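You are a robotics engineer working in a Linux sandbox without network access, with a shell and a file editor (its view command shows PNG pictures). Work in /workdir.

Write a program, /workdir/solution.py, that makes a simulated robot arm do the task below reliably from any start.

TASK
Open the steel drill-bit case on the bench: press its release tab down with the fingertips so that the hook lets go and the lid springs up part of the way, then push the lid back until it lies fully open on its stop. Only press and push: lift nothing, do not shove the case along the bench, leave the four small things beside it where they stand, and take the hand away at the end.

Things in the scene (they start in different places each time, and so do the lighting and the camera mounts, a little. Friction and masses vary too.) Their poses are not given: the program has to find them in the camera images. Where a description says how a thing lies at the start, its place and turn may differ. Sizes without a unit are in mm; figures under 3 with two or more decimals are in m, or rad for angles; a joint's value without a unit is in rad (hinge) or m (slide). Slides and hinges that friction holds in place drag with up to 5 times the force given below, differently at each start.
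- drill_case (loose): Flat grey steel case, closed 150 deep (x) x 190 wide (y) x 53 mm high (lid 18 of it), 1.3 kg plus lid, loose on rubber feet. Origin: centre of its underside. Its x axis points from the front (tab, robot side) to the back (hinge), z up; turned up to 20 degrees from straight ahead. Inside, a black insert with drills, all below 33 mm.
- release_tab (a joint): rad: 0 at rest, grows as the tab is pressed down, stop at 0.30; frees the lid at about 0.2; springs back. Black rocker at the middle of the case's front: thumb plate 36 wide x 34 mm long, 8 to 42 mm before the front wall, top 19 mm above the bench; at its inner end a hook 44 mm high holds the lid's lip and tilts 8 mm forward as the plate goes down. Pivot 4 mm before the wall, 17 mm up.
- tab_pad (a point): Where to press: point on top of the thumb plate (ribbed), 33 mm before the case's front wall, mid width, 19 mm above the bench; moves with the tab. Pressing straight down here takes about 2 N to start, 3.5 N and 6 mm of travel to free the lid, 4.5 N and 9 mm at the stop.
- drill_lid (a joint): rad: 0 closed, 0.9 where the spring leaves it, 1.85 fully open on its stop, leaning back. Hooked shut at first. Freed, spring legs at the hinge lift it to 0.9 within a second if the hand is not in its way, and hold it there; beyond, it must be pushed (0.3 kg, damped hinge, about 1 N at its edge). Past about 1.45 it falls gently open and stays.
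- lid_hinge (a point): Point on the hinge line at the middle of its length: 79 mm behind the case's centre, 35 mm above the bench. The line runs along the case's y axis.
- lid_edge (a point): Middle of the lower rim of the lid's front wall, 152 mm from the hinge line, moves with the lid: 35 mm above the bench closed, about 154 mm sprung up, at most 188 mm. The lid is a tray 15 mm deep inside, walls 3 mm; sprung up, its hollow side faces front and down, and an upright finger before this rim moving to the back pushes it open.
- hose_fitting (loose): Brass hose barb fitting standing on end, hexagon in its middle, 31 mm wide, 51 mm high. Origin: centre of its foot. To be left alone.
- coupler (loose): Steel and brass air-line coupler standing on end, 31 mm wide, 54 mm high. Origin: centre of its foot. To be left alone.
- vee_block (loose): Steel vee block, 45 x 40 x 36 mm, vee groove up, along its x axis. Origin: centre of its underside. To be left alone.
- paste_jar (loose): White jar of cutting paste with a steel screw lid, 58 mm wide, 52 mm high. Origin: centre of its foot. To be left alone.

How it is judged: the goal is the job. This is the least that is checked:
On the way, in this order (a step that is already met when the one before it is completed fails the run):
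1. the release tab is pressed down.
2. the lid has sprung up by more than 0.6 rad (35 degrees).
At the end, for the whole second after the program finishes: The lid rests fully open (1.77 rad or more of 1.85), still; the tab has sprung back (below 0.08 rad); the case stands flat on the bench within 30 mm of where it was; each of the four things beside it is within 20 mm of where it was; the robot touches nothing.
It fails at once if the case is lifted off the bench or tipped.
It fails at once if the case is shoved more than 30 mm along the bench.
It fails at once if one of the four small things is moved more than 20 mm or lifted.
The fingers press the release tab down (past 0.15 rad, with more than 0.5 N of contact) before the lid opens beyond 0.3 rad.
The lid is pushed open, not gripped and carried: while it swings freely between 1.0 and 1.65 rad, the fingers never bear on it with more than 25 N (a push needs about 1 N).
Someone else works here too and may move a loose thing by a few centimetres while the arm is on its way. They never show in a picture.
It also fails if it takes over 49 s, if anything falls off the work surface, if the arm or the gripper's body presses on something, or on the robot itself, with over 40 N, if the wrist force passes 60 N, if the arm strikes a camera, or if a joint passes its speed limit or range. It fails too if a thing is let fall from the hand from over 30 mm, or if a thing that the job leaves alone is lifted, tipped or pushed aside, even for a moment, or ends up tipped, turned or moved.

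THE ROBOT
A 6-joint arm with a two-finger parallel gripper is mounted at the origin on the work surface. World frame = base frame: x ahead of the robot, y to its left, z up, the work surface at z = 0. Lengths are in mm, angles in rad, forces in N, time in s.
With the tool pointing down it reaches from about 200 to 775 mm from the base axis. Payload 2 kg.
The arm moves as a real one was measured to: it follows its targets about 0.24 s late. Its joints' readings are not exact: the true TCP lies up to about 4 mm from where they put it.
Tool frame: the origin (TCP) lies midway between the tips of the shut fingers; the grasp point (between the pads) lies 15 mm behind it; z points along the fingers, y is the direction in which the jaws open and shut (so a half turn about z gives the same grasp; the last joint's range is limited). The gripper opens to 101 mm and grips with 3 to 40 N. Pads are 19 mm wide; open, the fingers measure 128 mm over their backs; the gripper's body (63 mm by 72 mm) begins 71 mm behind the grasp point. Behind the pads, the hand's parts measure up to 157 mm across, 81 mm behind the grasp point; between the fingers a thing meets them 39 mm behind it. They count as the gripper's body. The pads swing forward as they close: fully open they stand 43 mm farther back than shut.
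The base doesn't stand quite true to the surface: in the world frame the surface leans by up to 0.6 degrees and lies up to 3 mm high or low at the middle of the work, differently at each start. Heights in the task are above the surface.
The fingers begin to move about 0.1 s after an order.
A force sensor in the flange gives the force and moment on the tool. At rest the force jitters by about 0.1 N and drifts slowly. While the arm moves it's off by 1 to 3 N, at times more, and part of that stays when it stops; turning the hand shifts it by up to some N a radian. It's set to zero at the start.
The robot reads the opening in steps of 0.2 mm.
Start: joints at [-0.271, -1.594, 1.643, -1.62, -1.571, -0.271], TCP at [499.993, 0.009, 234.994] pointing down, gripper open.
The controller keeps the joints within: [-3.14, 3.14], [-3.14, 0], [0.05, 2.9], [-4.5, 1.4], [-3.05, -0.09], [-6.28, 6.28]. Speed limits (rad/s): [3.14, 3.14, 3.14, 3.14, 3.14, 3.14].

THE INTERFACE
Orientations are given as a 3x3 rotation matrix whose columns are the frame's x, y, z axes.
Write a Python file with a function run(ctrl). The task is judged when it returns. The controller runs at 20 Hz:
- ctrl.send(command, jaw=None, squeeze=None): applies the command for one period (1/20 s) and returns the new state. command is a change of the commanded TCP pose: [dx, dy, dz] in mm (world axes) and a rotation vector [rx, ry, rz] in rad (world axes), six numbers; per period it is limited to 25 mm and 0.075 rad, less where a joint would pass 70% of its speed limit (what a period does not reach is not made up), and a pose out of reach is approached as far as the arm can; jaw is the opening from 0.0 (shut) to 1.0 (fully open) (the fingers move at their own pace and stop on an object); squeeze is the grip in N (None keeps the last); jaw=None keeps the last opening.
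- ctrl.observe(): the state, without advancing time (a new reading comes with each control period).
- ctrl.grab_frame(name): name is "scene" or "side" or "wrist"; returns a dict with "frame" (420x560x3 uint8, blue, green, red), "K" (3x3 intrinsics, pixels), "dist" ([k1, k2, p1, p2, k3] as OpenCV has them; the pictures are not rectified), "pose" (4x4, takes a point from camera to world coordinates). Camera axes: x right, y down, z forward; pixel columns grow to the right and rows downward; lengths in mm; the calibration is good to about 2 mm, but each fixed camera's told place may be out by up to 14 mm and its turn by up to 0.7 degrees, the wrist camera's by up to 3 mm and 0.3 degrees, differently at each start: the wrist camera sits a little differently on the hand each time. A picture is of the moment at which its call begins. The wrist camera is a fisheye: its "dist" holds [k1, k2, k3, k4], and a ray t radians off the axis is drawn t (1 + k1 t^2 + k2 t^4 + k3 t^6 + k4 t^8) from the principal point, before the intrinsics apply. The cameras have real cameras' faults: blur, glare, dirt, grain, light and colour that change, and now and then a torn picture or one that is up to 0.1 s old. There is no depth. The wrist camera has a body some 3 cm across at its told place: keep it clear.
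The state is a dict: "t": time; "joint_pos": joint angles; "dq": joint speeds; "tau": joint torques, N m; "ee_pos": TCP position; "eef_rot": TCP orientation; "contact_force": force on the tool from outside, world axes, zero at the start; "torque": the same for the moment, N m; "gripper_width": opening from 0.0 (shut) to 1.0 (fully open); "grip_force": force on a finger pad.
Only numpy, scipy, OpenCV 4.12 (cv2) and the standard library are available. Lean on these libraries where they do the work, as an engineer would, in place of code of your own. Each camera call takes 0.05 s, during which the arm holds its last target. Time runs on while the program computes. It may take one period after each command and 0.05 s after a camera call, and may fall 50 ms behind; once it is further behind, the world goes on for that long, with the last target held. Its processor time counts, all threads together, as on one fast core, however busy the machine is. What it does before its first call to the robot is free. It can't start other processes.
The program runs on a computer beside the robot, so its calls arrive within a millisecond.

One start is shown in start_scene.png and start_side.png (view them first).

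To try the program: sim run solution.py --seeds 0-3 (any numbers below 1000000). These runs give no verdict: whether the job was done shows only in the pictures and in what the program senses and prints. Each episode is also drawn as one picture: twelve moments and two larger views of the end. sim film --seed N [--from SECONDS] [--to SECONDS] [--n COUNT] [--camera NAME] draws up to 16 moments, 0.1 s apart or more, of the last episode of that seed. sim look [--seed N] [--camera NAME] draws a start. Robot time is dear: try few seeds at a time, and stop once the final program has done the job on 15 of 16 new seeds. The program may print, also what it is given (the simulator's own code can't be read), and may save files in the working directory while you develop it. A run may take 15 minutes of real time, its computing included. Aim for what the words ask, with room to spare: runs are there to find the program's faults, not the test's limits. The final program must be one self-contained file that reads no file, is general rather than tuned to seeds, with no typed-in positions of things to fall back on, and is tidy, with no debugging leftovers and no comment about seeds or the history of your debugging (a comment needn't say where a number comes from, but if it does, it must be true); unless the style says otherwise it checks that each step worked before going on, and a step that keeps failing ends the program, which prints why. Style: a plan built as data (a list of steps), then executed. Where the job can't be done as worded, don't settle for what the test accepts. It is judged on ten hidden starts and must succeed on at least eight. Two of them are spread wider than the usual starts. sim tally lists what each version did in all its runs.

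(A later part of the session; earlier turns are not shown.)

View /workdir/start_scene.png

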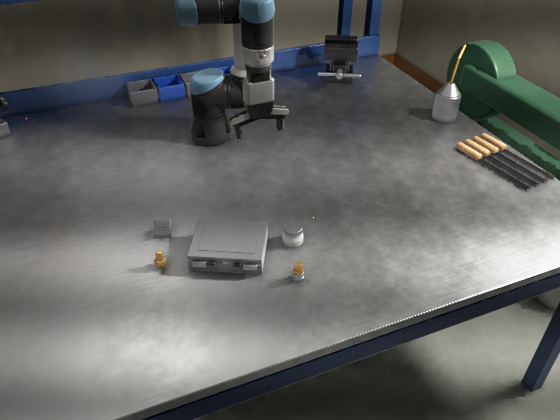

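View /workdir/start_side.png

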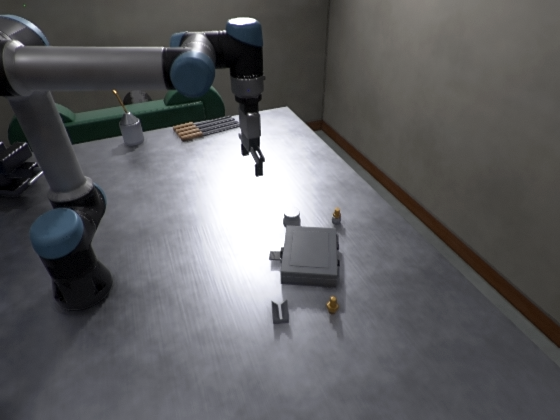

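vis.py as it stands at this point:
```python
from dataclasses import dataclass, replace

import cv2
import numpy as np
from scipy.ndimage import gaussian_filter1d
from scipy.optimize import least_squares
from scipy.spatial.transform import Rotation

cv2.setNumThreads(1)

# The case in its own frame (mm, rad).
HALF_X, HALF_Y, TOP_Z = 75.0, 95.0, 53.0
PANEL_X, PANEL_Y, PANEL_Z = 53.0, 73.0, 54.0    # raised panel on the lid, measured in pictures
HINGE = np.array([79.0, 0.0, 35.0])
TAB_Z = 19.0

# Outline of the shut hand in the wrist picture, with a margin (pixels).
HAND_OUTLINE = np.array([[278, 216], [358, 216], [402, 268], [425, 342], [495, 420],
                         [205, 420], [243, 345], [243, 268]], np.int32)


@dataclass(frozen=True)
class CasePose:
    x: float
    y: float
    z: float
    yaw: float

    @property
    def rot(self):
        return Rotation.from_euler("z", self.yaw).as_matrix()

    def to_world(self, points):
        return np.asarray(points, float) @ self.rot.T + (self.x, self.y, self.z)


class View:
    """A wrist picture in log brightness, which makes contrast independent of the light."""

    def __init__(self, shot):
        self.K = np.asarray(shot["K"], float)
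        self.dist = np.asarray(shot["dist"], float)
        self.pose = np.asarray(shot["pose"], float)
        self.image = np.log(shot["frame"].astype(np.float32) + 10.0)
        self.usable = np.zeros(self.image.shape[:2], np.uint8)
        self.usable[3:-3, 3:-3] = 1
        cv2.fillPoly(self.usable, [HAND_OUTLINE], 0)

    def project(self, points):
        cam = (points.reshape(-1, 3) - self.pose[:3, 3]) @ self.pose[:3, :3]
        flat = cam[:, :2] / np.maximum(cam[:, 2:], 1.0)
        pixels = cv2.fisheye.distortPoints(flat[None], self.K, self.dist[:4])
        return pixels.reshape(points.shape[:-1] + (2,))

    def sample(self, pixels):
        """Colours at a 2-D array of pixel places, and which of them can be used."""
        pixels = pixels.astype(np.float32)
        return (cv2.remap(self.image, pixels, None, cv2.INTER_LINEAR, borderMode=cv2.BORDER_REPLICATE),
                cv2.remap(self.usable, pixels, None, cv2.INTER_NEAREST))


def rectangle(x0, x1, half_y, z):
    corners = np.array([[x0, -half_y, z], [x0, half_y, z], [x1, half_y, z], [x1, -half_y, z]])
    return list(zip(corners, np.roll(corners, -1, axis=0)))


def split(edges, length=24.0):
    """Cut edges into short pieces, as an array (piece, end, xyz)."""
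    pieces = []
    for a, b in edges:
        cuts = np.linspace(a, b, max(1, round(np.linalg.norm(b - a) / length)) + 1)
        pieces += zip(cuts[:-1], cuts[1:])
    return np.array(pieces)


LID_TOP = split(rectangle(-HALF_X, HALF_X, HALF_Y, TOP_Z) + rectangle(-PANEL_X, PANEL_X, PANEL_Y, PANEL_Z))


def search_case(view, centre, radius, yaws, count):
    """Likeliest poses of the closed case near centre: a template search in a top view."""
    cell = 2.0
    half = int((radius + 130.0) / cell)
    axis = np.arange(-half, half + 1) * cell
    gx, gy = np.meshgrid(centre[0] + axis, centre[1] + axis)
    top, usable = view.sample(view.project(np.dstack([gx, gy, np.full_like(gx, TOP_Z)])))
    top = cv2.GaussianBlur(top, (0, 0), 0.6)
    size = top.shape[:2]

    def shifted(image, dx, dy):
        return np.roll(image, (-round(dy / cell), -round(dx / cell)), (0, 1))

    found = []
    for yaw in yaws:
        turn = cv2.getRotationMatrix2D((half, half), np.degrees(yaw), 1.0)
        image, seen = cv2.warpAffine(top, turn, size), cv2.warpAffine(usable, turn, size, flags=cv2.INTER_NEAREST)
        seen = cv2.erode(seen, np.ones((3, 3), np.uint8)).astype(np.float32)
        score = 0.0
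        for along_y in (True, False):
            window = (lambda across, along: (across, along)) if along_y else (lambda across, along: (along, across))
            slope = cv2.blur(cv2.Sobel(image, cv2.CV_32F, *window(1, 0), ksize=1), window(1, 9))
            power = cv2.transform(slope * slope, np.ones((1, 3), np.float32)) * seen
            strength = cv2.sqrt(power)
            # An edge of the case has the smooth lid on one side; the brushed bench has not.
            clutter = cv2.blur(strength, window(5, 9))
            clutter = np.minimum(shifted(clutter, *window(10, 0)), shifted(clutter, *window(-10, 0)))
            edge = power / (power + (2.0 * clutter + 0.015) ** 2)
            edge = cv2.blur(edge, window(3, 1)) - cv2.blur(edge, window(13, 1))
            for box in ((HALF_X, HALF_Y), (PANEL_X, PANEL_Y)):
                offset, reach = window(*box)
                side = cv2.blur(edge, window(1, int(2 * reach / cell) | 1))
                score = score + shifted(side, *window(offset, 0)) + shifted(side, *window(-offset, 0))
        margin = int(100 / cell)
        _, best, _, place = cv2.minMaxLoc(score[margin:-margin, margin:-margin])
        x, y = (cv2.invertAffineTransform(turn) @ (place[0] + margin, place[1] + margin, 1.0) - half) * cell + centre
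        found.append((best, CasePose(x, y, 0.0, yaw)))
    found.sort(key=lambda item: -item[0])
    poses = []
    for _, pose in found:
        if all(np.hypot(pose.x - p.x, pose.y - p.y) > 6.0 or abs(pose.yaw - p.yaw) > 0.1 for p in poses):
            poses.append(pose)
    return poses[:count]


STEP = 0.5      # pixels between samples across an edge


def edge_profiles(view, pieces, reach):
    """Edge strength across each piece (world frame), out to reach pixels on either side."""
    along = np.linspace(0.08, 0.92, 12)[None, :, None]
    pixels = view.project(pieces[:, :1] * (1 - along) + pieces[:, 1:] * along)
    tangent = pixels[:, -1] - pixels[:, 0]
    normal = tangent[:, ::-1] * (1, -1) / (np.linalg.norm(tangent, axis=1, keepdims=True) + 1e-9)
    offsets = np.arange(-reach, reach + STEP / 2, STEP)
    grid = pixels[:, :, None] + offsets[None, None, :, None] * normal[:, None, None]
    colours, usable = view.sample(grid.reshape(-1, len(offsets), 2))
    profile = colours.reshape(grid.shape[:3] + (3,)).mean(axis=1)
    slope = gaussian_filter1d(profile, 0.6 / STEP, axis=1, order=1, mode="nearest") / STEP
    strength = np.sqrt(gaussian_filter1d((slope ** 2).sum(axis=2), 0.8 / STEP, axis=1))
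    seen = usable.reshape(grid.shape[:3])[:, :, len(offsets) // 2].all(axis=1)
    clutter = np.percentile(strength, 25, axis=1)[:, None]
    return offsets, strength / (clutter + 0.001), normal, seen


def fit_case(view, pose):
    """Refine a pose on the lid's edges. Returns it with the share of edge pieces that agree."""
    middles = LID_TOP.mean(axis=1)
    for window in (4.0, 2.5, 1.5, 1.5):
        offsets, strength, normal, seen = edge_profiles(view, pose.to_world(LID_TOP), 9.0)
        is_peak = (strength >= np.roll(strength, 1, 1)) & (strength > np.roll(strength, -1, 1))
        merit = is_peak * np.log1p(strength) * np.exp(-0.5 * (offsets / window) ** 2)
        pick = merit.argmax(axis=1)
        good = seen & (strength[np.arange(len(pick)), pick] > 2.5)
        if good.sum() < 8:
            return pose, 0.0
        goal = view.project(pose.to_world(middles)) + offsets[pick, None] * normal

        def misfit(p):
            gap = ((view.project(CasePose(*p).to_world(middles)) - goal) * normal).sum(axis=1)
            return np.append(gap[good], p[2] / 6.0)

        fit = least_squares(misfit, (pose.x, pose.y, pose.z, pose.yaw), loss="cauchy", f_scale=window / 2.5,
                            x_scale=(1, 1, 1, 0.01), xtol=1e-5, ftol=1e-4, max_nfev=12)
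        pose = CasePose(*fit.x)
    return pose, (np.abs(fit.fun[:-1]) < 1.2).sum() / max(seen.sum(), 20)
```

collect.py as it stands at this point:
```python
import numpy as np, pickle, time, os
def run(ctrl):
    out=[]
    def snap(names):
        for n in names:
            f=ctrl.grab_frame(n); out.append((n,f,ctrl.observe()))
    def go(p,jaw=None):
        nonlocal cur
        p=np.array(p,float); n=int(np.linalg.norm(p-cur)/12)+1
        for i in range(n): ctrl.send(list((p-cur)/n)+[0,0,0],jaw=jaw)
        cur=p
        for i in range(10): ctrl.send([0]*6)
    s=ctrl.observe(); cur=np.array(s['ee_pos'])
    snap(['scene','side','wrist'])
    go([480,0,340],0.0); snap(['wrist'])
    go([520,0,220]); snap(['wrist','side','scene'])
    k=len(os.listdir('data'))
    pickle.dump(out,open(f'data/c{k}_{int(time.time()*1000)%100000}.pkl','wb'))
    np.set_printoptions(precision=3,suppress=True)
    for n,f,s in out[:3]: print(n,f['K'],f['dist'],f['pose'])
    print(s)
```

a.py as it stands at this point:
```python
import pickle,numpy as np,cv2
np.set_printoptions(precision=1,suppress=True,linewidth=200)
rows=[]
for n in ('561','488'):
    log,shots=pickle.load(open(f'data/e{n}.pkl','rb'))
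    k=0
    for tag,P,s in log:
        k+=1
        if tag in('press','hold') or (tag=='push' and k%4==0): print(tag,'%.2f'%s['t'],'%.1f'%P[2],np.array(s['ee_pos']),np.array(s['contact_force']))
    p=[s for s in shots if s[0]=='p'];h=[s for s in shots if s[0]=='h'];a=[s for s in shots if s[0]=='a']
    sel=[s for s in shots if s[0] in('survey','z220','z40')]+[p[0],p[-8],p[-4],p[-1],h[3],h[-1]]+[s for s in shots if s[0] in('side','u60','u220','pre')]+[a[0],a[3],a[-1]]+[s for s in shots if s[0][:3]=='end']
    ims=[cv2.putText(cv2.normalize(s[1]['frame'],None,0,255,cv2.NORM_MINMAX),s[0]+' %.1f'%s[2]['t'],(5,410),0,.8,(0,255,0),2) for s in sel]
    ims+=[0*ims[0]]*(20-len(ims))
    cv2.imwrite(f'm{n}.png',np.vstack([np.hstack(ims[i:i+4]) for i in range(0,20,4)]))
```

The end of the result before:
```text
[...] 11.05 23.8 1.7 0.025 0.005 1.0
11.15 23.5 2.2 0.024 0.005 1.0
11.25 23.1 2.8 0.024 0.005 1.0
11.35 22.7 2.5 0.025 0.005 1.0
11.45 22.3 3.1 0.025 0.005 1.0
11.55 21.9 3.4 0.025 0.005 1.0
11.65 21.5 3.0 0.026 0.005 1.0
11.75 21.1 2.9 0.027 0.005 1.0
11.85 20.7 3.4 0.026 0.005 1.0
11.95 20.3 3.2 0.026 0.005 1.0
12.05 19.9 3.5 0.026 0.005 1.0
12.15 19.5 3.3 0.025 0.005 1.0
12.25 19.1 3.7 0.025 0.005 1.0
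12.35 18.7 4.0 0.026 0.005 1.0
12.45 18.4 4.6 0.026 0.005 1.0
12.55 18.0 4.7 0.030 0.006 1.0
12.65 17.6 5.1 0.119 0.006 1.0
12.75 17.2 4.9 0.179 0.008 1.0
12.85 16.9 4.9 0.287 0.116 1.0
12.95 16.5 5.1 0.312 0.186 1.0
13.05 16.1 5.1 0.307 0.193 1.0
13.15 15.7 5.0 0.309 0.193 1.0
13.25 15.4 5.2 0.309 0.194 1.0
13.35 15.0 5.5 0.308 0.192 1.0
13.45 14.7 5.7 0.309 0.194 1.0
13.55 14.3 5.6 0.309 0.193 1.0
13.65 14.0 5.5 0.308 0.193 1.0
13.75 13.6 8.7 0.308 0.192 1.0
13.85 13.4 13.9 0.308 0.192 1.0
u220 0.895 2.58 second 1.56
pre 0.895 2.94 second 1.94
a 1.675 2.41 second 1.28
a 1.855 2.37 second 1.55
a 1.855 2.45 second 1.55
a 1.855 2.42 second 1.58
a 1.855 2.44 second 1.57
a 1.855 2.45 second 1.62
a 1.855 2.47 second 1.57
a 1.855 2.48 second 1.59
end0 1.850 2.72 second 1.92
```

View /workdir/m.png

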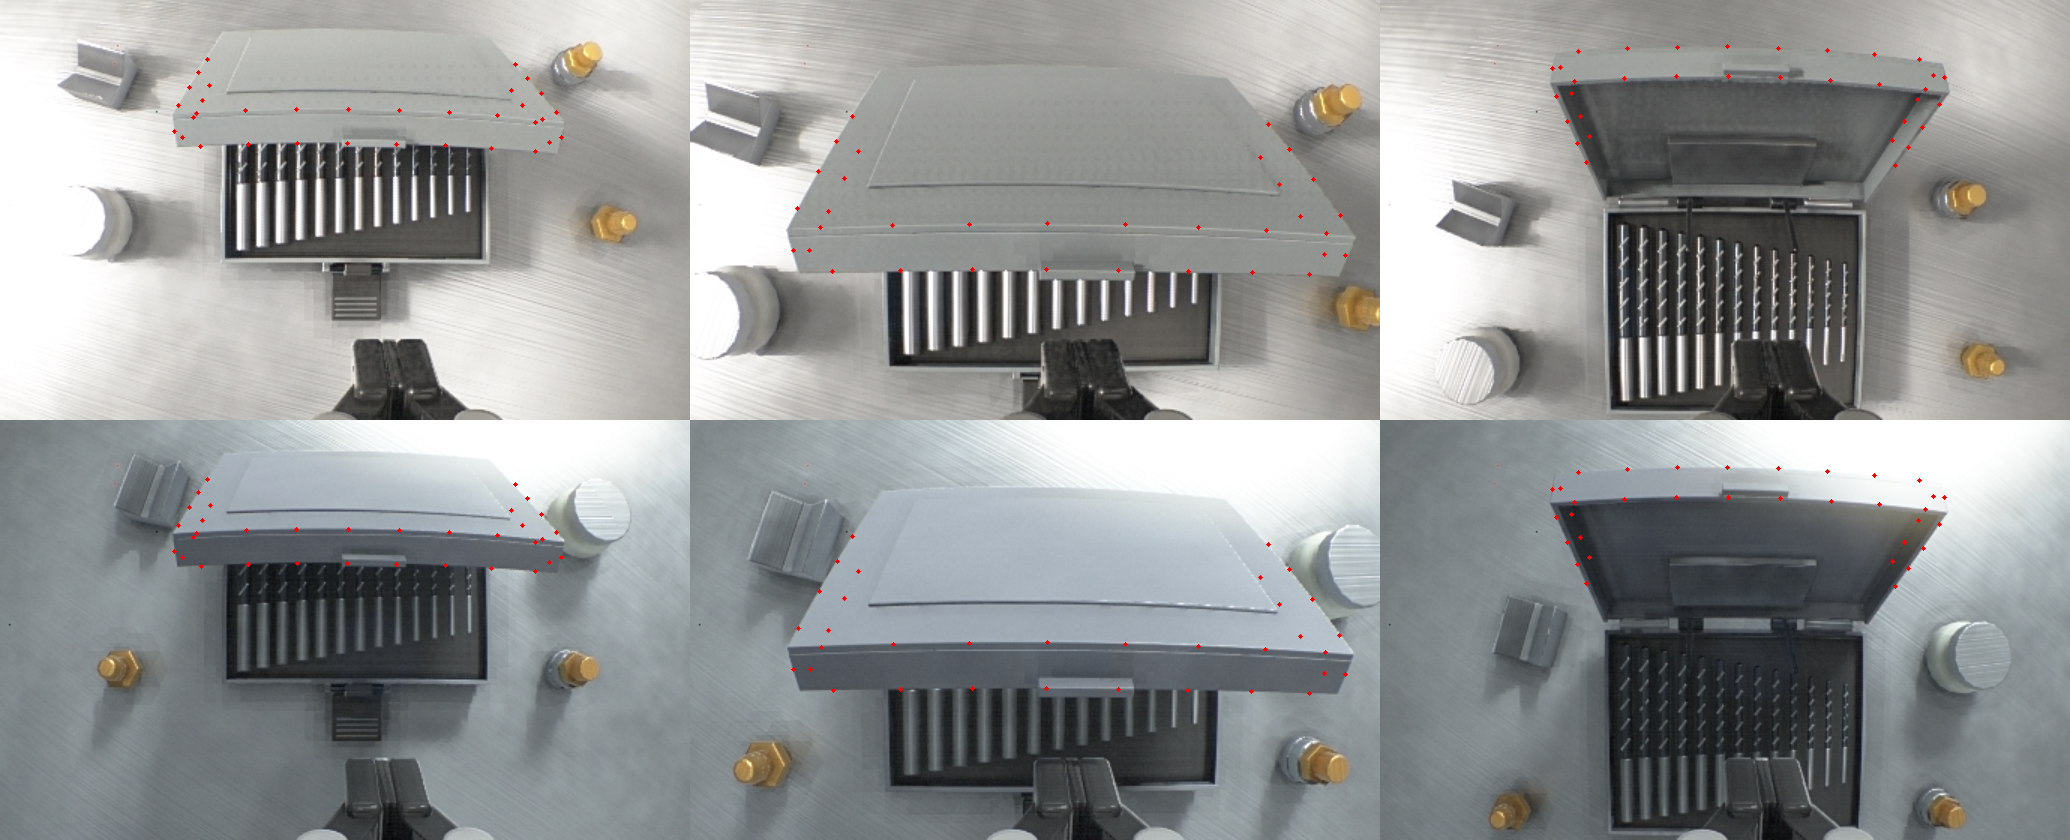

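```bash
cd /workdir; cat > solution.py <<'E'
"""Open the drill-bit case: press its release tab, then push the sprung lid back onto its stop.

The wrist camera finds the case and measures the lid's angle by matching a model of their
edges. The fingers stay shut, and the hand leans back so that its camera is clear of the lid.
The job is the list PLAN at the end of the file. Lengths in mm, angles in rad, forces in N.
"""
from dataclasses import dataclass
from functools import partial
from typing import Callable

import cv2
import numpy as np
from scipy.ndimage import gaussian_filter1d
from scipy.optimize import least_squares
from scipy.spatial.transform import Rotation

cv2.setNumThreads(1)

# The case, in its own frame.
HALF_X, HALF_Y, RIM_Z, TOP_Z, WALL = 75.0, 95.0, 35.0, 53.0, 3.0
PANEL_X, PANEL_Y, PANEL_Z = 53.0, 73.0, 54.0    # raised panel on the lid, measured in pictures
HINGE = np.array([79.0, 0.0, 35.0])
LID_RADIUS = 152.0
LID_OPEN = 1.80                 # a lid seen beyond this lies on its stop (1.85)

# The hand's way, in the case's frame.
LEAN = np.radians(20.0)
PRESS_X = -103.0                # TCP place that puts the leaning fingertips' low edge on the tab's pad
PRESS_FLOOR = 8.0               # lowest TCP height while pressing
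PRESS_SPEED = 3.5               # mm/s
PRESS_FORCE = 6.0               # more than this means the tab is on its stop
PUSH_BELOW_RIM = 20.0
PUSH_RUN_UP = 35.0
PUSH_TO = 1.70                  # well past the lid's tipping point, and short of its stop
PUSH_FORCE = 8.0
TRAVEL_FORCE = 12.0
LID_LOOKOUT = (-15.0, 0.0, 250.0)       # the lid is in view from here at any angle, and passes below

# Hand places (x, y, z, yaw) from which the camera covers the bench within reach.
SURVEY_POSES = ((410.0, 0.0, 400.0, 0.0), (370.0, 190.0, 380.0, 0.4),
                (370.0, -190.0, 380.0, -0.4), (300.0, 0.0, 380.0, 0.0))

# Outline of the shut hand in the wrist picture, with a margin (pixels).
HAND_OUTLINE = np.array([[278, 216], [358, 216], [402, 268], [425, 342], [495, 420],
                         [205, 420], [243, 345], [243, 268]], np.int32)
PROFILE_STEP = 0.5              # pixels between samples across an edge
MIN_SUPPORT = 0.6               # share of the model's edges that a picture must confirm
MIN_LID_MERIT = 1.5

PERIOD = 0.05
TIME_LIMIT = 44.0               # no step begins after this
MAX_FAILURES = 4                # of one step


class StepFailed(Exception):
    """A step did not have its effect; the message says why."""


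# ---------------------------------------------------------------- the case's model

@dataclass(frozen=True)
class CasePose:
    x: float
    y: float
    z: float
    yaw: float

    def to_world(self, points):
        c, s = np.cos(self.yaw), np.sin(self.yaw)
        return np.asarray(points, float) @ [[c, s, 0], [-s, c, 0], [0, 0, 1]] + (self.x, self.y, self.z)

    def __str__(self):
        return f"({self.x:.0f}, {self.y:.0f}, {self.z:.0f}) mm, turned {np.degrees(self.yaw):.1f} deg"


def outline(x0, x1, half_y, z, closed=True):
    """Edges of a level rectangle; unless closed, without the one at x1."""
    a, b, c, d = np.array([[x1, -half_y, z], [x0, -half_y, z], [x0, half_y, z], [x1, half_y, z]])
    return [(a, b), (b, c), (c, d)] + [(d, a)] * closed


def split(edges, length=24.0):
    """Cut edges into short pieces, as an array (piece, end, xyz)."""
    pieces = []
    for a, b in edges:
        cuts = np.linspace(a, b, max(1, round(np.linalg.norm(b - a) / length)) + 1)
        pieces += zip(cuts[:-1], cuts[1:])
    return np.array(pieces)


@dataclass(frozen=True)
class Model:
    height: float               # of the plane in which it is searched for
    rectangles: tuple           # half sizes of the outlines searched for
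    pieces: np.ndarray          # edges on which a find is refined


CLOSED_CASE = Model(TOP_Z, ((HALF_X, HALF_Y), (PANEL_X, PANEL_Y)),
                    split(outline(-HALF_X, HALF_X, HALF_Y, TOP_Z) + outline(-PANEL_X, PANEL_X, PANEL_Y, PANEL_Z)))
OPEN_TRAY = Model(RIM_Z, ((HALF_X - WALL, HALF_Y - WALL),),
                  split(outline(WALL - HALF_X, 0.0, HALF_Y - WALL, RIM_Z, closed=False)))
LID_EDGES = split(outline(-HALF_X, 25.0, HALF_Y, RIM_Z, closed=False)
                  + outline(-HALF_X, 25.0, HALF_Y, TOP_Z, closed=False))


def swing(points, angle):
    """Where points of the closed lid are when it has opened by angle."""
    return (points - HINGE) @ Rotation.from_euler("y", angle).as_matrix().T + HINGE


# ---------------------------------------------------------------- vision

class View:
    """A wrist picture in log brightness, which makes contrast independent of the light."""

    def __init__(self, shot):
        self.K = np.asarray(shot["K"], float)
        self.dist = np.asarray(shot["dist"], float)[:4]
        self.pose = np.asarray(shot["pose"], float)
        self.image = np.log(shot["frame"].astype(np.float32) + 10.0)
        self.usable = np.zeros(self.image.shape[:2], np.uint8)
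        self.usable[3:-3, 3:-3] = 1
        cv2.fillPoly(self.usable, [HAND_OUTLINE], 0)

    def project(self, points):
        cam = (points.reshape(-1, 3) - self.pose[:3, 3]) @ self.pose[:3, :3]
        flat = cam[:, :2] / np.maximum(cam[:, 2:], 1.0)
        return cv2.fisheye.distortPoints(flat[None], self.K, self.dist).reshape(points.shape[:-1] + (2,))

    def sample(self, pixels):
        """Colours at a 2-D array of pixel places, and which of them can be used."""
        pixels = pixels.astype(np.float32)
        return (cv2.remap(self.image, pixels, None, cv2.INTER_LINEAR, borderMode=cv2.BORDER_REPLICATE),
                cv2.remap(self.usable, pixels, None, cv2.INTER_NEAREST))


def side_scores(image, seen, half_sizes):
    """For each centre in a top view, how well upright edges match the left and right sides of
    rectangles with these half sizes (in cells)."""
    slope = cv2.blur(cv2.Sobel(image, cv2.CV_32F, 1, 0, ksize=1), (1, 9))
    power = cv2.transform(slope * slope, np.ones((1, 3), np.float32)) * seen
    # An edge of the case is smooth on at least one side; a streak in the brushed bench is not.
    clutter = cv2.blur(cv2.sqrt(power), (5, 9))
    clutter = np.minimum(np.roll(clutter, 5, 1), np.roll(clutter, -5, 1))
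    edge = power / (power + (2.0 * clutter + 0.015) ** 2)
    edge = cv2.blur(edge, (3, 1)) - cv2.blur(edge, (13, 1))
    score = np.zeros_like(edge)
    for offset, reach in np.round(half_sizes).astype(int):
        side = cv2.blur(edge, (1, 2 * reach + 1))
        score += np.roll(side, offset, 1) + np.roll(side, -offset, 1)
    return score


def search(view, model, centre, radius, yaws, count=4):
    """The likeliest rough poses of the model around centre, by a template search in a top view."""
    cell, margin = 2.0, 55
    half = int(radius / cell) + margin
    axis = np.arange(-half, half + 1) * cell
    gx, gy = np.meshgrid(centre[0] + axis, centre[1] + axis)
    top, usable = view.sample(view.project(np.dstack([gx, gy, np.full_like(gx, model.height)])))
    top = cv2.GaussianBlur(top, (0, 0), 0.6)
    usable = cv2.erode(usable, np.ones((3, 3), np.uint8)).astype(np.float32)
    sizes = np.array(model.rectangles) / cell
    finds = []
    for yaw in yaws:
        turn = cv2.getRotationMatrix2D((half, half), np.degrees(yaw), 1.0)
        image = cv2.warpAffine(top, turn, gx.shape)
        seen = cv2.warpAffine(usable, turn, gx.shape, flags=cv2.INTER_NEAREST)
        score = (side_scores(image, seen, sizes)
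                 + side_scores(cv2.transpose(image), cv2.transpose(seen), sizes[:, ::-1]).T)
        _, best, _, (col, row) = cv2.minMaxLoc(score[margin:-margin, margin:-margin])
        x, y = (cv2.invertAffineTransform(turn) @ (col + margin, row + margin, 1.0) - half) * cell + centre
        finds.append((best, CasePose(x, y, 0.0, yaw)))
    poses = []
    for _, pose in sorted(finds, key=lambda find: -find[0]):
        if all(np.hypot(pose.x - p.x, pose.y - p.y) > 6.0 or abs(pose.yaw - p.yaw) > 0.1 for p in poses):
            poses.append(pose)
    return poses[:count]


def search_near(view, model, pose):
    """Rough poses of a case that may have been moved a few centimetres from pose."""
    return search(view, model, (pose.x, pose.y), 80.0, pose.yaw + np.radians(np.arange(-21, 22, 3)))


def edge_profiles(view, pieces, reach=9.0):
    """Edge strength across each piece (world frame), in multiples of the clutter around it.
    Returns the pixel offsets sampled, the strengths, the pieces' normals and which are in view."""
    along = np.linspace(0.08, 0.92, 12)[None, :, None]
    pixels = view.project(pieces[:, :1] * (1 - along) + pieces[:, 1:] * along)
    tangent = pixels[:, -1] - pixels[:, 0]
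    normal = tangent[:, ::-1] * (1, -1) / (np.linalg.norm(tangent, axis=1, keepdims=True) + 1e-9)
    offsets = np.arange(-reach, reach + PROFILE_STEP / 2, PROFILE_STEP)
    grid = pixels[:, :, None] + offsets[None, None, :, None] * normal[:, None, None]
    colours, usable = view.sample(grid.reshape(-1, len(offsets), 2))
    profile = colours.reshape(grid.shape[:3] + (3,)).mean(axis=1)
    slope = gaussian_filter1d(profile, 0.6 / PROFILE_STEP, axis=1, order=1, mode="nearest") / PROFILE_STEP
    strength = np.sqrt(gaussian_filter1d((slope ** 2).sum(axis=2), 0.8 / PROFILE_STEP, axis=1))
    clutter = np.sort(strength, axis=1)[:, len(offsets) // 4, None]
    seen = usable.reshape(grid.shape[:3])[:, :, len(offsets) // 2].all(axis=1)
    return offsets, strength / (clutter + 0.001), normal, seen


def refine(view, model, pose):
    """Fit a rough pose to the picture's edges. Returns it with the share of pieces that agree."""
    middles = model.pieces.mean(axis=1)
    # The tolerances are a millimetre's worth of pixels at close range, and one pixel from afar.
    unit = max(1.0, view.K[0, 0] / (view.pose[2, 3] - model.height))
    for window in unit * np.array([4.0, 2.5, 1.5, 1.5]):
        offsets, strength, normal, seen = edge_profiles(view, pose.to_world(model.pieces))
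        is_peak = (strength >= np.roll(strength, 1, 1)) & (strength > np.roll(strength, -1, 1))
        pick = (is_peak * np.log1p(strength) * np.exp(-0.5 * (offsets / window) ** 2)).argmax(axis=1)
        good = seen & (strength[np.arange(len(pick)), pick] > 2.5)
        if good.sum() < 6:
            return pose, 0.0
        goal = view.project(pose.to_world(middles)) + offsets[pick, None] * normal

        def misfit(p):
            gap = ((view.project(CasePose(*p).to_world(middles)) - goal) * normal).sum(axis=1)
            return np.append(gap[good], p[2] / 6.0)     # the bench is within a few mm of z = 0

        fit = least_squares(misfit, (pose.x, pose.y, pose.z, pose.yaw), loss="cauchy", f_scale=window / 2.5,
                            x_scale=(1, 1, 1, 0.01), xtol=1e-5, ftol=1e-4, max_nfev=12)
        pose = CasePose(*fit.x)
    agree = (np.abs(fit.fun[:-1]) < 1.2 * unit).sum()
    return pose, agree / max(seen.sum(), 0.4 * len(seen))


def best_closed_case(view, rough_poses):
    """The pose of the closed case that the picture supports best, and that support."""
    return max((refine(view, CLOSED_CASE, pose) for pose in rough_poses), key=lambda fit: fit[1])


def lid_angle(view, pose):
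    """The angle at which a raised lid's edges match the picture best, and the merit of the match."""
    def merit(angle):
        offsets, strength, _, seen = edge_profiles(view, pose.to_world(swing(LID_EDGES, angle)))
        return ((np.log1p(strength) * np.exp(-0.5 * (offsets / 2.0) ** 2)).max(axis=1) * seen).mean()

    rough = max(np.arange(0.5, 1.96, 0.015), key=merit)
    angle = max(rough + np.arange(-0.01, 0.011, 0.005), key=merit)
    return angle, merit(angle)


def drill_stripes(view, pose):
    """Contrast across the front half of the case: low on the lid, high on the row of drills."""
    gx, gy = np.meshgrid(np.arange(-65.0, -10.0, 2.0), np.arange(-80.0, 81.0, 2.0))
    colours, _ = view.sample(view.project(pose.to_world(np.dstack([gx, gy, np.full_like(gx, TOP_Z)]))))
    return np.abs(np.diff(cv2.blur(colours.mean(axis=2), (5, 1)), axis=0)).mean()


# ---------------------------------------------------------------- motion

def hand_rotation(yaw):
    """Fingers down and leaning towards yaw, the camera on the upper side."""
    return Rotation.from_euler("ZYX", (yaw, -LEAN, np.pi))


class Arm:
    """Moves the shut hand, keeping track of the commanded pose."""

    def __init__(self, ctrl):
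        self.ctrl = ctrl
        state = ctrl.observe()
        self.pos = np.array(state["ee_pos"], float)
        self.rot = Rotation.from_matrix(state["eef_rot"])

    def command(self, pos, rot):
        """Send one period's target. Returns the force on the tool."""
        change = [*(pos - self.pos), *(rot * self.rot.inv()).as_rotvec()]
        self.pos, self.rot = pos, rot
        return np.array(self.ctrl.send(change, jaw=0.0, squeeze=20.0)["contact_force"], float)

    def hold(self, seconds):
        """Stay put. Returns the mean force on the tool."""
        return np.mean([self.command(self.pos, self.rot) for _ in range(round(seconds / PERIOD))], axis=0)

    def follow(self, path, seconds, force_limit):
        """Ease along path(u) -> (pos, rot), u from 0 to 1; back off and fail on too much force."""
        rest = np.array(self.ctrl.observe()["contact_force"], float)
        shares = 0.5 - 0.5 * np.cos(np.linspace(0.0, np.pi, int(seconds / PERIOD) + 2))
        for i in range(1, len(shares)):
            force = np.linalg.norm(self.command(*path(shares[i])) - rest)
            if force > force_limit:
                for share in shares[max(0, i - 12):i][::-1]:
                    self.command(*path(share))
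                raise StepFailed(f"the hand met {force:.0f} N on its way")

    def move(self, pos, rot=None, speed=200.0, settle=True):
        start, start_rot = self.pos, self.rot
        turn = np.zeros(3) if rot is None else (rot * start_rot.inv()).as_rotvec()
        seconds = 1.5 * max(np.linalg.norm(pos - start) / speed, np.linalg.norm(turn) / 0.7, 0.2)
        self.follow(lambda u: (start + (pos - start) * u, Rotation.from_rotvec(turn * u) * start_rot),
                    seconds, TRAVEL_FORCE)
        if settle:
            self.settle()

    def rise_to(self, z):
        if self.pos[2] < z - 10.0:
            self.move(np.array([*self.pos[:2], z]), settle=False)

    def settle(self):
        """Wait for the arm to catch up with its target; fail if it does not get there."""
        self.hold(0.45)
        state = self.ctrl.observe()
        miss = np.linalg.norm(state["ee_pos"] - self.pos)
        if miss > 3.0:
            self.hold(0.3)
            state = self.ctrl.observe()
            self.pos, self.rot = np.array(state["ee_pos"], float), Rotation.from_matrix(state["eef_rot"])
            raise StepFailed(f"the arm stopped {miss:.0f} mm short of its target")


# ---------------------------------------------------------------- the steps

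class Job:
    """What the steps share: the arm and the latest knowledge of the case."""

    def __init__(self, ctrl):
        self.ctrl = ctrl
        self.arm = Arm(ctrl)
        self.case = None
        self.lid = 0.0
        self.surveys = 0

    def look(self):
        return View(self.ctrl.grab_frame("wrist"))

    def go(self, point, **options):
        """Move to a point in the case's frame, the hand square to the case."""
        self.arm.move(self.case.to_world(point), hand_rotation(self.case.yaw), **options)


def find_case(job):
    """Search the bench from high up, from another place at each call."""
    *place, yaw = SURVEY_POSES[job.surveys % len(SURVEY_POSES)]
    job.surveys += 1
    job.arm.rise_to(220.0)
    job.arm.move(np.array(place), hand_rotation(yaw), speed=280.0)
    view = job.look()
    ahead = np.array(place[:2]) + 160.0 * np.array([np.cos(yaw), np.sin(yaw)])
    yaws = yaw / 2 + np.radians(np.arange(-48, 49, 3))
    pose, support = best_closed_case(view, search(view, CLOSED_CASE, ahead, 360.0, yaws))
    if support < MIN_SUPPORT:
        raise StepFailed(f"no closed case in view (support {support:.2f})")
    job.case = pose
    return f"case at {pose}, support {support:.2f}"


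def aim_at_tab(job, height, speed, tolerance):
    """Hover over the tab, measure the case afresh and check that the hand is in line."""
    job.arm.rise_to(height)
    job.go((PRESS_X, 0.0, height), speed=speed)
    for _ in range(3):
        view = job.look()
        pose, support = best_closed_case(view, [job.case] + search_near(view, CLOSED_CASE, job.case))
        if support >= MIN_SUPPORT:
            break
    else:
        raise StepFailed(f"the case is lost from view (support {support:.2f})")
    job.case = pose
    miss = np.linalg.norm((pose.to_world((PRESS_X, 0.0, height)) - job.arm.pos)[:2])
    if miss > tolerance:
        raise StepFailed(f"the tab is {miss:.0f} mm from where it was seen before")
    return f"case at {pose}, support {support:.2f}"


def press_tab(job):
    """Press straight down until the drills come into view, which is before the tab's stop."""
    arm = job.arm
    job.go((PRESS_X, 0.0, 31.0), speed=30.0)
    rest = arm.hold(0.2)
    closed = drill_stripes(job.look(), job.case)
    stroke = np.array([0.0, 0.0, PRESS_SPEED * 2 * PERIOD])     # a command and a picture per stroke
    freed, force = False, 0.0
    while not freed and force < PRESS_FORCE and arm.pos[2] - job.case.z > PRESS_FLOOR:
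        force = (arm.command(arm.pos - stroke, arm.rot) - rest)[2]
        freed = force < PRESS_FORCE and drill_stripes(job.look(), job.case) > closed + 0.04
    depth = arm.pos[2] - job.case.z
    arm.command(arm.pos + (0.0, 0.0, 3.0), arm.rot)             # the arm lags: take its lead back at once
    job.go((PRESS_X - 5.0, 0.0, 70.0), speed=100.0, settle=not freed)
    if not freed and drill_stripes(job.look(), job.case) <= closed + 0.04:
        raise StepFailed(f"the lid stayed shut at height {depth:.0f} mm and {force:.1f} N")
    return f"lid freed at height {depth:.1f} mm and {force:.1f} N"


def measure_lid(job):
    """Update the lid's angle, and the case's pose too if it has been moved."""
    for _ in range(3):
        view = job.look()
        tray, support = refine(view, OPEN_TRAY, job.case)
        poses = [job.case]
        if support < MIN_SUPPORT or np.hypot(tray.x - job.case.x, tray.y - job.case.y) > 4.0:
            fits = [refine(view, OPEN_TRAY, pose) for pose in search_near(view, OPEN_TRAY, job.case)]
            poses += [pose for pose, support in fits if support >= MIN_SUPPORT]
        angle, merit, pose = max(((*lid_angle(view, pose), pose) for pose in poses), key=lambda fit: fit[1])
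        if merit >= MIN_LID_MERIT:
            job.lid, job.case = angle, pose
            return f"lid at {angle:.2f} rad, merit {merit:.2f}"
    raise StepFailed(f"no raised lid in view (merit {merit:.2f})")


def check_sprung(job):
    job.arm.rise_to(job.case.z + 170.0)
    job.go(LID_LOOKOUT)
    report = measure_lid(job)
    if job.lid < 0.7:
        raise StepFailed(f"the lid has only risen to {job.lid:.2f} rad")
    return report


def push_lid(job):
    """Put the fingers before the lid's rim and follow its arc backwards."""
    start = min(job.lid, PUSH_TO) - PUSH_RUN_UP / LID_RADIUS

    def fingertips(u):
        angle = start + (PUSH_TO - start) * u
        rim = HINGE + LID_RADIUS * np.array([-np.cos(angle), 0.0, np.sin(angle)])
        return rim - (0.0, 0.0, PUSH_BELOW_RIM)

    if job.lid >= LID_OPEN:
        return "already open"
    job.go((fingertips(0.0)[0] - 10.0, 0.0, 215.0), settle=False)
    job.go(fingertips(0.0), speed=150.0)
    rot = job.arm.rot
    job.arm.follow(lambda u: (job.case.to_world(fingertips(u)), rot), 3.5, PUSH_FORCE)
    job.arm.settle()
    return f"pushed to {PUSH_TO:.2f} rad"


def check_open(job):
    """Take the hand away and see that the lid rests on its stop."""
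    local = Rotation.from_euler("z", -job.case.yaw).apply(job.arm.pos - job.case.to_world((0.0, 0.0, 0.0)))
    job.go(local - (40.0, 0.0, 0.0), settle=False)
    job.go(LID_LOOKOUT)
    measure_lid(job)
    before = job.lid
    job.arm.hold(0.4)
    report = measure_lid(job)
    if job.lid < LID_OPEN or abs(job.lid - before) > 0.025:
        raise StepFailed(f"the lid does not rest on its stop ({before:.2f}, then {job.lid:.2f} rad)")
    return report


# ---------------------------------------------------------------- the plan

@dataclass(frozen=True)
class Step:
    name: str
    action: Callable            # takes the Job, returns a report or raises StepFailed
    fallback: str               # the step to go on from after a failure


PLAN = [
    Step("find the case", find_case, "find the case"),
    Step("look from above", partial(aim_at_tab, height=220.0, speed=250.0, tolerance=80.0), "find the case"),
    Step("aim over the lid", partial(aim_at_tab, height=72.0, speed=200.0, tolerance=10.0), "look from above"),
    Step("aim over the tab", partial(aim_at_tab, height=38.0, speed=60.0, tolerance=4.0), "aim over the lid"),
    Step("press the tab", press_tab, "look from above"),
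    Step("check the lid sprang up", check_sprung, "check the lid sprang up"),
    Step("push the lid", push_lid, "check the lid is open"),
    Step("check the lid is open", check_open, "push the lid"),
]


def run(ctrl):
    job = Job(ctrl)
    names = [step.name for step in PLAN]
    failures = dict.fromkeys(names, 0)
    index = 0
    while index < len(PLAN):
        step = PLAN[index]
        if ctrl.observe()["t"] > TIME_LIMIT:
            print(f"Stopped: no time left to {step.name}.")
            return
        try:
            print(f"{step.name}: {step.action(job)}")
            index += 1
        except StepFailed as reason:
            print(f"{step.name} failed: {reason}")
            failures[step.name] += 1
            if failures[step.name] >= MAX_FAILURES:
                print(f"Stopped: '{step.name}' failed {MAX_FAILURES} times.")
                return
            index = names.index(step.fallback)
    print("Done: the case lies open.")
E
cat > dev.py <<'E'
# builds a logging copy of the solution
s=open('solution.py').read().replace('def run(ctrl):','def _run(ctrl):')
s+='''
class _Tap:
    def __init__(s,c): s.c=c;s.log=[];s.shots=[]
    def observe(s): return s.c.observe()
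    def send(s,*a,**k):
        r=s.c.send(*a,**k);s.log.append(r);return r
    def grab_frame(s,n):
        f=s.c.grab_frame(n);s.shots.append((f,s.c.observe()));return f
def run(ctrl):
    import pickle,time
    t=_Tap(ctrl)
    try: _run(t)
    finally: pickle.dump((t.log,t.shots),open('data/r%d.pkl'%(time.time()*1000%1e9),'wb'))
'''
open('logged.py','w').write(s)
E
python3 dev.py
cat > t2.py <<'E'
import pickle,time
from solution import *
np.set_printoptions(precision=1,suppress=True,linewidth=200)
rng=np.random.default_rng(0)
for n in ('561','488'):
    log,shots=pickle.load(open(f'data/e{n}.pkl','rb'))
    c=CasePose(**[s for s in shots if s[0]=='case'][0][1])
    for nm,f,s in shots:
        if nm in('z220','z100','z40'):
            v=View(f)
            for k in range(4):
                p=CasePose(c.x+rng.uniform(-40,40),c.y+rng.uniform(-40,40),c.z,c.yaw+rng.uniform(-.2,.2))
                t=time.process_time();q,su=best_closed_case(v,[p]+search_near(v,CLOSED_CASE,p));print(nm,q,'%.2f t%.2f'%(su,time.process_time()-t))
        if nm in('u220','end0'):
            class J: 
                look=lambda s:View(f)
            for k in range(5):
                j=J();j.case=c if k==0 else CasePose(c.x+rng.uniform(-40,40),c.y+rng.uniform(-40,40),c.z,c.yaw+rng.uniform(-.2,.2))
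                t=time.process_time()
                if k==0: print(*refine(View(f),OPEN_TRAY,c))
                try: print(nm,measure_lid(j),j.case,'t%.2f'%(time.process_time()-t))
                except StepFailed as e: print(nm,e)
E
OMP_NUM_THREADS=1 python3 t2.py
```

```text
z220 (562, 27, -0) mm, turned 14.1 deg 1.00 t0.23
z220 (562, 27, 0) mm, turned 14.1 deg 1.00 t0.23
z220 (562, 27, -0) mm, turned 14.1 deg 1.00 t0.23
z220 (562, 27, 0) mm, turned 14.1 deg 1.00 t0.23
z100 (562, 26, 0) mm, turned 14.2 deg 0.97 t0.22
z100 (562, 26, 0) mm, turned 14.2 deg 1.00 t0.24
z100 (562, 26, 0) mm, turned 14.2 deg 0.97 t0.23
z100 (562, 26, 0) mm, turned 14.2 deg 1.00 t0.21
z40 (562, 26, 1) mm, turned 14.2 deg 1.00 t0.26
z40 (562, 26, 1) mm, turned 14.2 deg 1.00 t0.22
z40 (562, 26, 1) mm, turned 14.2 deg 1.00 t0.26
z40 (562, 26, 1) mm, turned 14.2 deg 1.00 t0.22
(561, 28, -4) mm, turned 14.0 deg 0.9285714285714286
u220 lid at 0.90 rad, merit 2.35 (562, 26, 1) mm, turned 14.2 deg t0.20
u220 lid at 1.05 rad, merit 1.85 (540, 23, -4) mm, turned 14.5 deg t0.73
u220 lid at 1.05 rad, merit 1.84 (540, 23, -4) mm, turned 14.5 deg t0.67
u220 lid at 1.05 rad, merit 1.84 (540, 23, -4) mm, turned 14.5 deg t0.62
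u220 lid at 1.05 rad, merit 1.85 (540, 23, -4) mm, turned 14.6 deg t0.64
(562, 26, 1) mm, turned 14.2 deg 0.0
end0 lid at 1.85 rad, merit 2.44 (562, 26, 1) mm, turned 14.2 deg t0.19
end0 lid at 1.61 rad, merit 1.52 (528, 52, 1) mm, turned 20.8 deg t0.35
end0 no raised lid in view (merit 1.45)
end0 lid at 1.45 rad, merit 1.55 (616, 44, -2) mm, turned 17.0 deg t0.33
end0 no raised lid in view (merit 1.20)
z220 (488, 275, -3) mm, turned 31.8 deg 0.90 t0.25
z220 (488, 275, -3) mm, turned 31.8 deg 0.92 t0.22
z220 (488, 275, -3) mm, turned 31.8 deg 0.90 t0.24
z220 (488, 275, -3) mm, turned 31.8 deg 0.90 t0.24
z100 (488, 275, -1) mm, turned 31.8 deg 1.00 t0.23
z100 (488, 275, -1) mm, turned 31.8 deg 1.00 t0.22
z100 (488, 275, -1) mm, turned 31.8 deg 1.00 t0.22
z100 (488, 275, -1) mm, turned 31.7 deg 1.00 t0.23
z40 (488, 275, -0) mm, turned 32.0 deg 1.00 t0.24
z40 (488, 275, -0) mm, turned 31.9 deg 1.00 t0.20
z40 (488, 275, -0) mm, turned 32.0 deg 1.00 t0.21
z40 (488, 275, -0) mm, turned 32.0 deg 1.00 t0.21
(488, 276, -1) mm, turned 31.9 deg 1.0
u220 lid at 0.90 rad, merit 2.57 (488, 275, -0) mm, turned 31.9 deg t0.18
u220 lid at 1.29 rad, merit 2.05 (451, 253, -1) mm, turned 31.6 deg t0.71
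u220 lid at 1.29 rad, merit 2.05 (451, 253, -1) mm, turned 31.5 deg t0.62
u220 lid at 0.90 rad, merit 2.55 (488, 276, -0) mm, turned 31.9 deg t0.77
u220 lid at 1.29 rad, merit 2.05 (451, 253, -1) mm, turned 31.6 deg t0.68
(488, 275, -0) mm, turned 31.9 deg 0.0
end0 lid at 1.85 rad, merit 2.74 (488, 275, -0) mm, turned 31.9 deg t0.77
end0 lid at 1.37 rad, merit 1.64 (533, 305, -1) mm, turned 32.2 deg t0.57
end0 lid at 1.97 rad, merit 1.66 (450, 293, -0) mm, turned 20.8 deg t0.43
end0 lid at 1.49 rad, merit 1.68 (533, 305, -0) mm, turned 32.0 deg t0.64
end0 lid at 1.37 rad, merit 1.62 (534, 305, -1) mm, turned 32.4 deg t0.53
```

```bash
cd /workdir; cat > ed.py <<'E'
s=open('solution.py').read()
def rep(a,b):
    global s
    assert s.count(a)==1,a
    s=s.replace(a,b)
def between(a,b,new):
    global s
    i=s.index(a);j=s.index(b,i);s=s[:i]+new+s[j:]
rep("HALF_X, HALF_Y, RIM_Z, TOP_Z, WALL = 75.0, 95.0, 35.0, 53.0, 3.0","HALF_X, HALF_Y, RIM_Z, TOP_Z = 75.0, 95.0, 35.0, 53.0")
between("LID_LOOKOUT =","\n\n# Hand places","""SPRUNG_LOOKOUT = (-90.0, 0.0, 220.0)    # places with both the tray and the lid in view
OPEN_LOOKOUT = (-50.0, 0.0, 340.0)""")
rep("MIN_LID_MERIT = 1.5","MIN_LID_MERIT = 1.6\nMIN_TRAY_MATCH = 0.5\nDRILL_CONTRAST = 0.04           # rise in contrast that shows the lid has left the drills")
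s=s.replace("closed + 0.04","closed + DRILL_CONTRAST")
between("@dataclass(frozen=True)\nclass Model","LID_EDGES =","""CLOSED_EDGES = split(outline(-HALF_X, HALF_X, HALF_Y, TOP_Z) + outline(-PANEL_X, PANEL_X, PANEL_Y, PANEL_Z))
""")
rep('''def search(view, model, centre, radius, yaws, count=4):
    """The likeliest rough poses of the model around centre, by a template search in a top view."""''','''def search(view, centre, radius, yaws, count=4):
    """The likeliest rough poses of the closed case around centre, by a search in a top view."""''')
rep("np.full_like(gx, model.height)","np.full_like(gx, TOP_Z)")
rep("np.array(model.rectangles) / cell","np.array([[HALF_X, HALF_Y], [PANEL_X, PANEL_Y]]) / cell")
rep("def search_near(view, model, pose)","def search_near(view, pose)")
rep("search(view, model, (pose.x","search(view, (pose.x")
rep("def refine(view, model, pose)","def refine(view, pose)")
s=s.replace("model.pieces","CLOSED_EDGES").replace("model.height","TOP_Z").replace("view, CLOSED_CASE, ","view, ")
between("def drill_stripes","\n\n# ------",'''def tray_patch(view, pose, margin=0.0):
    """Grey top view of the case's front half, square to it (columns along x, 2 mm a cell)."""
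    gx, gy = np.meshgrid(np.arange(-78.0 - margin, -14.0 + margin, 2.0),
                         np.arange(-98.0 - margin, 100.0 + margin, 2.0))
    colours, _ = view.sample(view.project(pose.to_world(np.dstack([gx, gy, np.full_like(gx, RIM_Z - 2.0)]))))
    return colours.mean(axis=2)


def drill_contrast(view, pose):
    """Sideways contrast inside the case's outline: low on the lid, high on the row of drills."""
    inside = tray_patch(view, pose)[9:-9, 7:]
    return np.abs(np.diff(cv2.blur(inside, (5, 1)), axis=0)).mean()


def match_tray(view, pose, template):
    """Find an earlier tray_patch again near pose. Returns the pose and the correlation."""
    margin = 60.0
    template = cv2.GaussianBlur(template, (0, 0), 1.0)
    finds = []
    for turn in np.radians(np.arange(-21.0, 21.1, 1.5)):
        turned = replace(pose, yaw=pose.yaw + turn)
        patch = cv2.GaussianBlur(tray_patch(view, turned, margin), (0, 0), 1.0)
        _, match, _, (col, row) = cv2.minMaxLoc(cv2.matchTemplate(patch, template, cv2.TM_CCOEFF_NORMED))
        finds.append((CasePose(*turned.to_world((2.0 * col - margin, 2.0 * row - margin, 0.0)), turned.yaw), match))
    return max(finds, key=lambda find: find[1])
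''')
s=s.replace("drill_stripes","drill_contrast")
rep("import dataclass\n","import dataclass, replace\n")
rep("        self.lid = 0.0\n","        self.tray = None        # picture of the open tray, taken while its pose is certain\n        self.lid = 0.0\n")
between("    job.go((PRESS_X - 5.0",'    return f"lid freed','''    job.go((PRESS_X - 5.0, 0.0, 70.0), speed=100.0)
    job.arm.hold(0.3)
    view = max((job.look() for _ in range(2)), key=lambda v: drill_contrast(v, job.case))
    if drill_contrast(view, job.case) <= closed + DRILL_CONTRAST:
        raise StepFailed(f"the lid stayed shut at height {depth:.0f} mm and {force:.1f} N")
    job.tray = tray_patch(view, job.case)
''')
between("        tray, support = refine","        angle, merit, pose",'''        tray, match = match_tray(view, job.case, job.tray)
        poses = [job.case]
        if match >= MIN_TRAY_MATCH and np.hypot(tray.x - job.case.x, tray.y - job.case.y) > 5.0:
            poses.append(tray)
''')
rep('rad, merit {merit:.2f}"','rad, merit {merit:.2f}, tray match {match:.2f}"')
rep("""    job.arm.rise_to(job.case.z + 170.0)
    job.go(LID_LOOKOUT)""","    job.go(SPRUNG_LOOKOUT)")
rep("    job.go(LID_LOOKOUT)","    job.go(OPEN_LOOKOUT)")
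open('solution.py','w').write(s)
E
python3 ed.py; python3 dev.py
cat > t2.py <<'E'
import pickle,time
from solution import *
rng=np.random.default_rng(0)
for n in ('561','488'):
    log,shots=pickle.load(open(f'data/e{n}.pkl','rb'))
    c=CasePose(**[s for s in shots if s[0]=='case'][0][1])
    print([round(float(drill_contrast(View(f),c)),3) for nm,f,s in shots if nm in('p','u60')][-20:])
    for nm,f,s in shots:
        if nm=='u60': T=tray_patch(View(f),c)
        if nm in('u220','end0','end1'):
            class J: 
                look=lambda s:View(f);tray=T
            for k in range(5):
                j=J();j.case=c if k==0 else CasePose(c.x+rng.uniform(-40,40),c.y+rng.uniform(-40,40),c.z,c.yaw+rng.uniform(-.2,.2))
                t=time.process_time()
                print(*match_tray(View(f),j.case,T),end=' ')
                try: print(nm,measure_lid(j),j.case,'t%.2f'%(time.process_time()-t))
                except StepFailed as e: print(nm,e)
E
OMP_NUM_THREADS=1 python3 t2.py
```

```text
[0.003, 0.002, 0.003, 0.003, 0.004, 0.003, 0.002, 0.003, 0.124, 0.281, 0.288, 0.286, 0.287, 0.287, 0.307, 0.286, 0.287, 0.288, 0.289, 0.316]
(562, 26, 1) mm, turned 12.7 deg 0.9518473148345947 u220 lid at 0.90 rad, merit 2.35, tray match 0.95 (562, 26, 1) mm, turned 14.2 deg t0.35
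(561, 27, 1) mm, turned 14.2 deg 0.9502876400947571 u220 lid at 0.90 rad, merit 2.31, tray match 0.95 (561, 27, 1) mm, turned 14.2 deg t0.57
(562, 28, 1) mm, turned 14.7 deg 0.9135902523994446 u220 lid at 0.89 rad, merit 2.25, tray match 0.91 (562, 28, 1) mm, turned 14.7 deg t0.51
(562, 28, 1) mm, turned 15.2 deg 0.9589296579360962 u220 lid at 0.89 rad, merit 2.16, tray match 0.96 (562, 28, 1) mm, turned 15.2 deg t0.53
(561, 27, 1) mm, turned 14.8 deg 0.9628197550773621 u220 lid at 0.89 rad, merit 2.22, tray match 0.96 (561, 27, 1) mm, turned 14.8 deg t0.47
(615, 41, 1) mm, turned 14.2 deg 0.6754871606826782 end0 lid at 1.85 rad, merit 2.44, tray match 0.68 (562, 26, 1) mm, turned 14.2 deg t0.42
(615, 41, 1) mm, turned 15.0 deg 0.6562612056732178 end0 lid at 1.46 rad, merit 1.70, tray match 0.66 (615, 41, 1) mm, turned 15.0 deg t0.43
(561, 26, 1) mm, turned 13.7 deg 0.6214023232460022 end0 lid at 1.86 rad, merit 2.38, tray match 0.62 (561, 26, 1) mm, turned 13.7 deg t0.42
(562, 28, 1) mm, turned 15.4 deg 0.6312845349311829 end0 lid at 1.84 rad, merit 1.99, tray match 0.63 (562, 28, 1) mm, turned 15.4 deg t0.42
(561, 26, 1) mm, turned 13.1 deg 0.6147516965866089 end0 lid at 1.86 rad, merit 2.19, tray match 0.61 (561, 26, 1) mm, turned 13.1 deg t0.47
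(560, 25, 1) mm, turned 12.7 deg 0.9270627498626709 end1 no raised lid in view (merit 1.35)
(560, 26, 1) mm, turned 13.6 deg 0.9497191905975342 end1 no raised lid in view (merit 1.47)
(560, 25, 1) mm, turned 13.2 deg 0.9027352333068848 end1 no raised lid in view (merit 1.38)
(561, 27, 1) mm, turned 14.8 deg 0.9481874108314514 end1 no raised lid in view (merit 1.34)
(561, 27, 1) mm, turned 14.4 deg 0.9443251490592957 end1 no raised lid in view (merit 1.37)
[0.005, 0.005, 0.005, 0.005, 0.005, 0.005, 0.005, 0.007, 0.132, 0.184, 0.186, 0.186, 0.186, 0.187, 0.187, 0.186, 0.185, 0.186, 0.187, 0.176]
(488, 275, -0) mm, turned 31.9 deg 0.9497646689414978 u220 lid at 0.90 rad, merit 2.57, tray match 0.95 (488, 275, -0) mm, turned 31.9 deg t0.35
(488, 276, -0) mm, turned 32.8 deg 0.945794939994812 u220 lid at 0.90 rad, merit 2.42, tray match 0.95 (488, 276, -0) mm, turned 32.8 deg t0.49
(489, 277, -0) mm, turned 32.3 deg 0.9533726572990417 u220 lid at 0.89 rad, merit 2.47, tray match 0.95 (489, 277, -0) mm, turned 32.3 deg t0.54
(489, 277, -0) mm, turned 32.4 deg 0.9524810910224915 u220 lid at 0.89 rad, merit 2.45, tray match 0.95 (489, 277, -0) mm, turned 32.4 deg t0.50
(488, 277, -0) mm, turned 31.7 deg 0.9389492273330688 u220 lid at 0.89 rad, merit 2.50, tray match 0.94 (488, 277, -0) mm, turned 31.7 deg t0.50
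(538, 308, -0) mm, turned 33.4 deg 0.7645847201347351 end0 lid at 1.85 rad, merit 2.74, tray match 0.76 (488, 275, -0) mm, turned 31.9 deg t0.47
(491, 277, -0) mm, turned 31.0 deg 0.7131370306015015 end0 lid at 1.83 rad, merit 2.32, tray match 0.71 (491, 277, -0) mm, turned 31.0 deg t0.44
(537, 307, -0) mm, turned 32.3 deg 0.765120267868042 end0 lid at 1.35 rad, merit 1.68, tray match 0.77 (537, 307, -0) mm, turned 32.3 deg t0.47
(490, 279, -0) mm, turned 33.8 deg 0.7152048945426941 end0 lid at 1.82 rad, merit 1.85, tray match 0.72 (490, 279, -0) mm, turned 33.8 deg t0.45
(544, 310, -0) mm, turned 30.6 deg 0.7747666835784912 end0 lid at 1.30 rad, merit 1.73, tray match 0.77 (544, 310, -0) mm, turned 30.6 deg t0.47
(488, 275, -0) mm, turned 31.9 deg 0.9027693867683411 end1 lid at 1.68 rad, merit 1.68, tray match 0.90 (488, 275, -0) mm, turned 31.9 deg t0.35
(487, 277, -0) mm, turned 33.0 deg 0.8988235592842102 end1 no raised lid in view (merit 1.33)
(488, 276, -0) mm, turned 32.8 deg 0.9085282683372498 end1 no raised lid in view (merit 1.56)
(488, 276, -0) mm, turned 31.8 deg 0.9190800786018372 end1 lid at 1.68 rad, merit 1.63, tray match 0.92 (488, 276, -0) mm, turned 31.8 deg t0.38
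(488, 277, -0) mm, turned 32.7 deg 0.9072442650794983 end1 no raised lid in view (merit 1.45)
```

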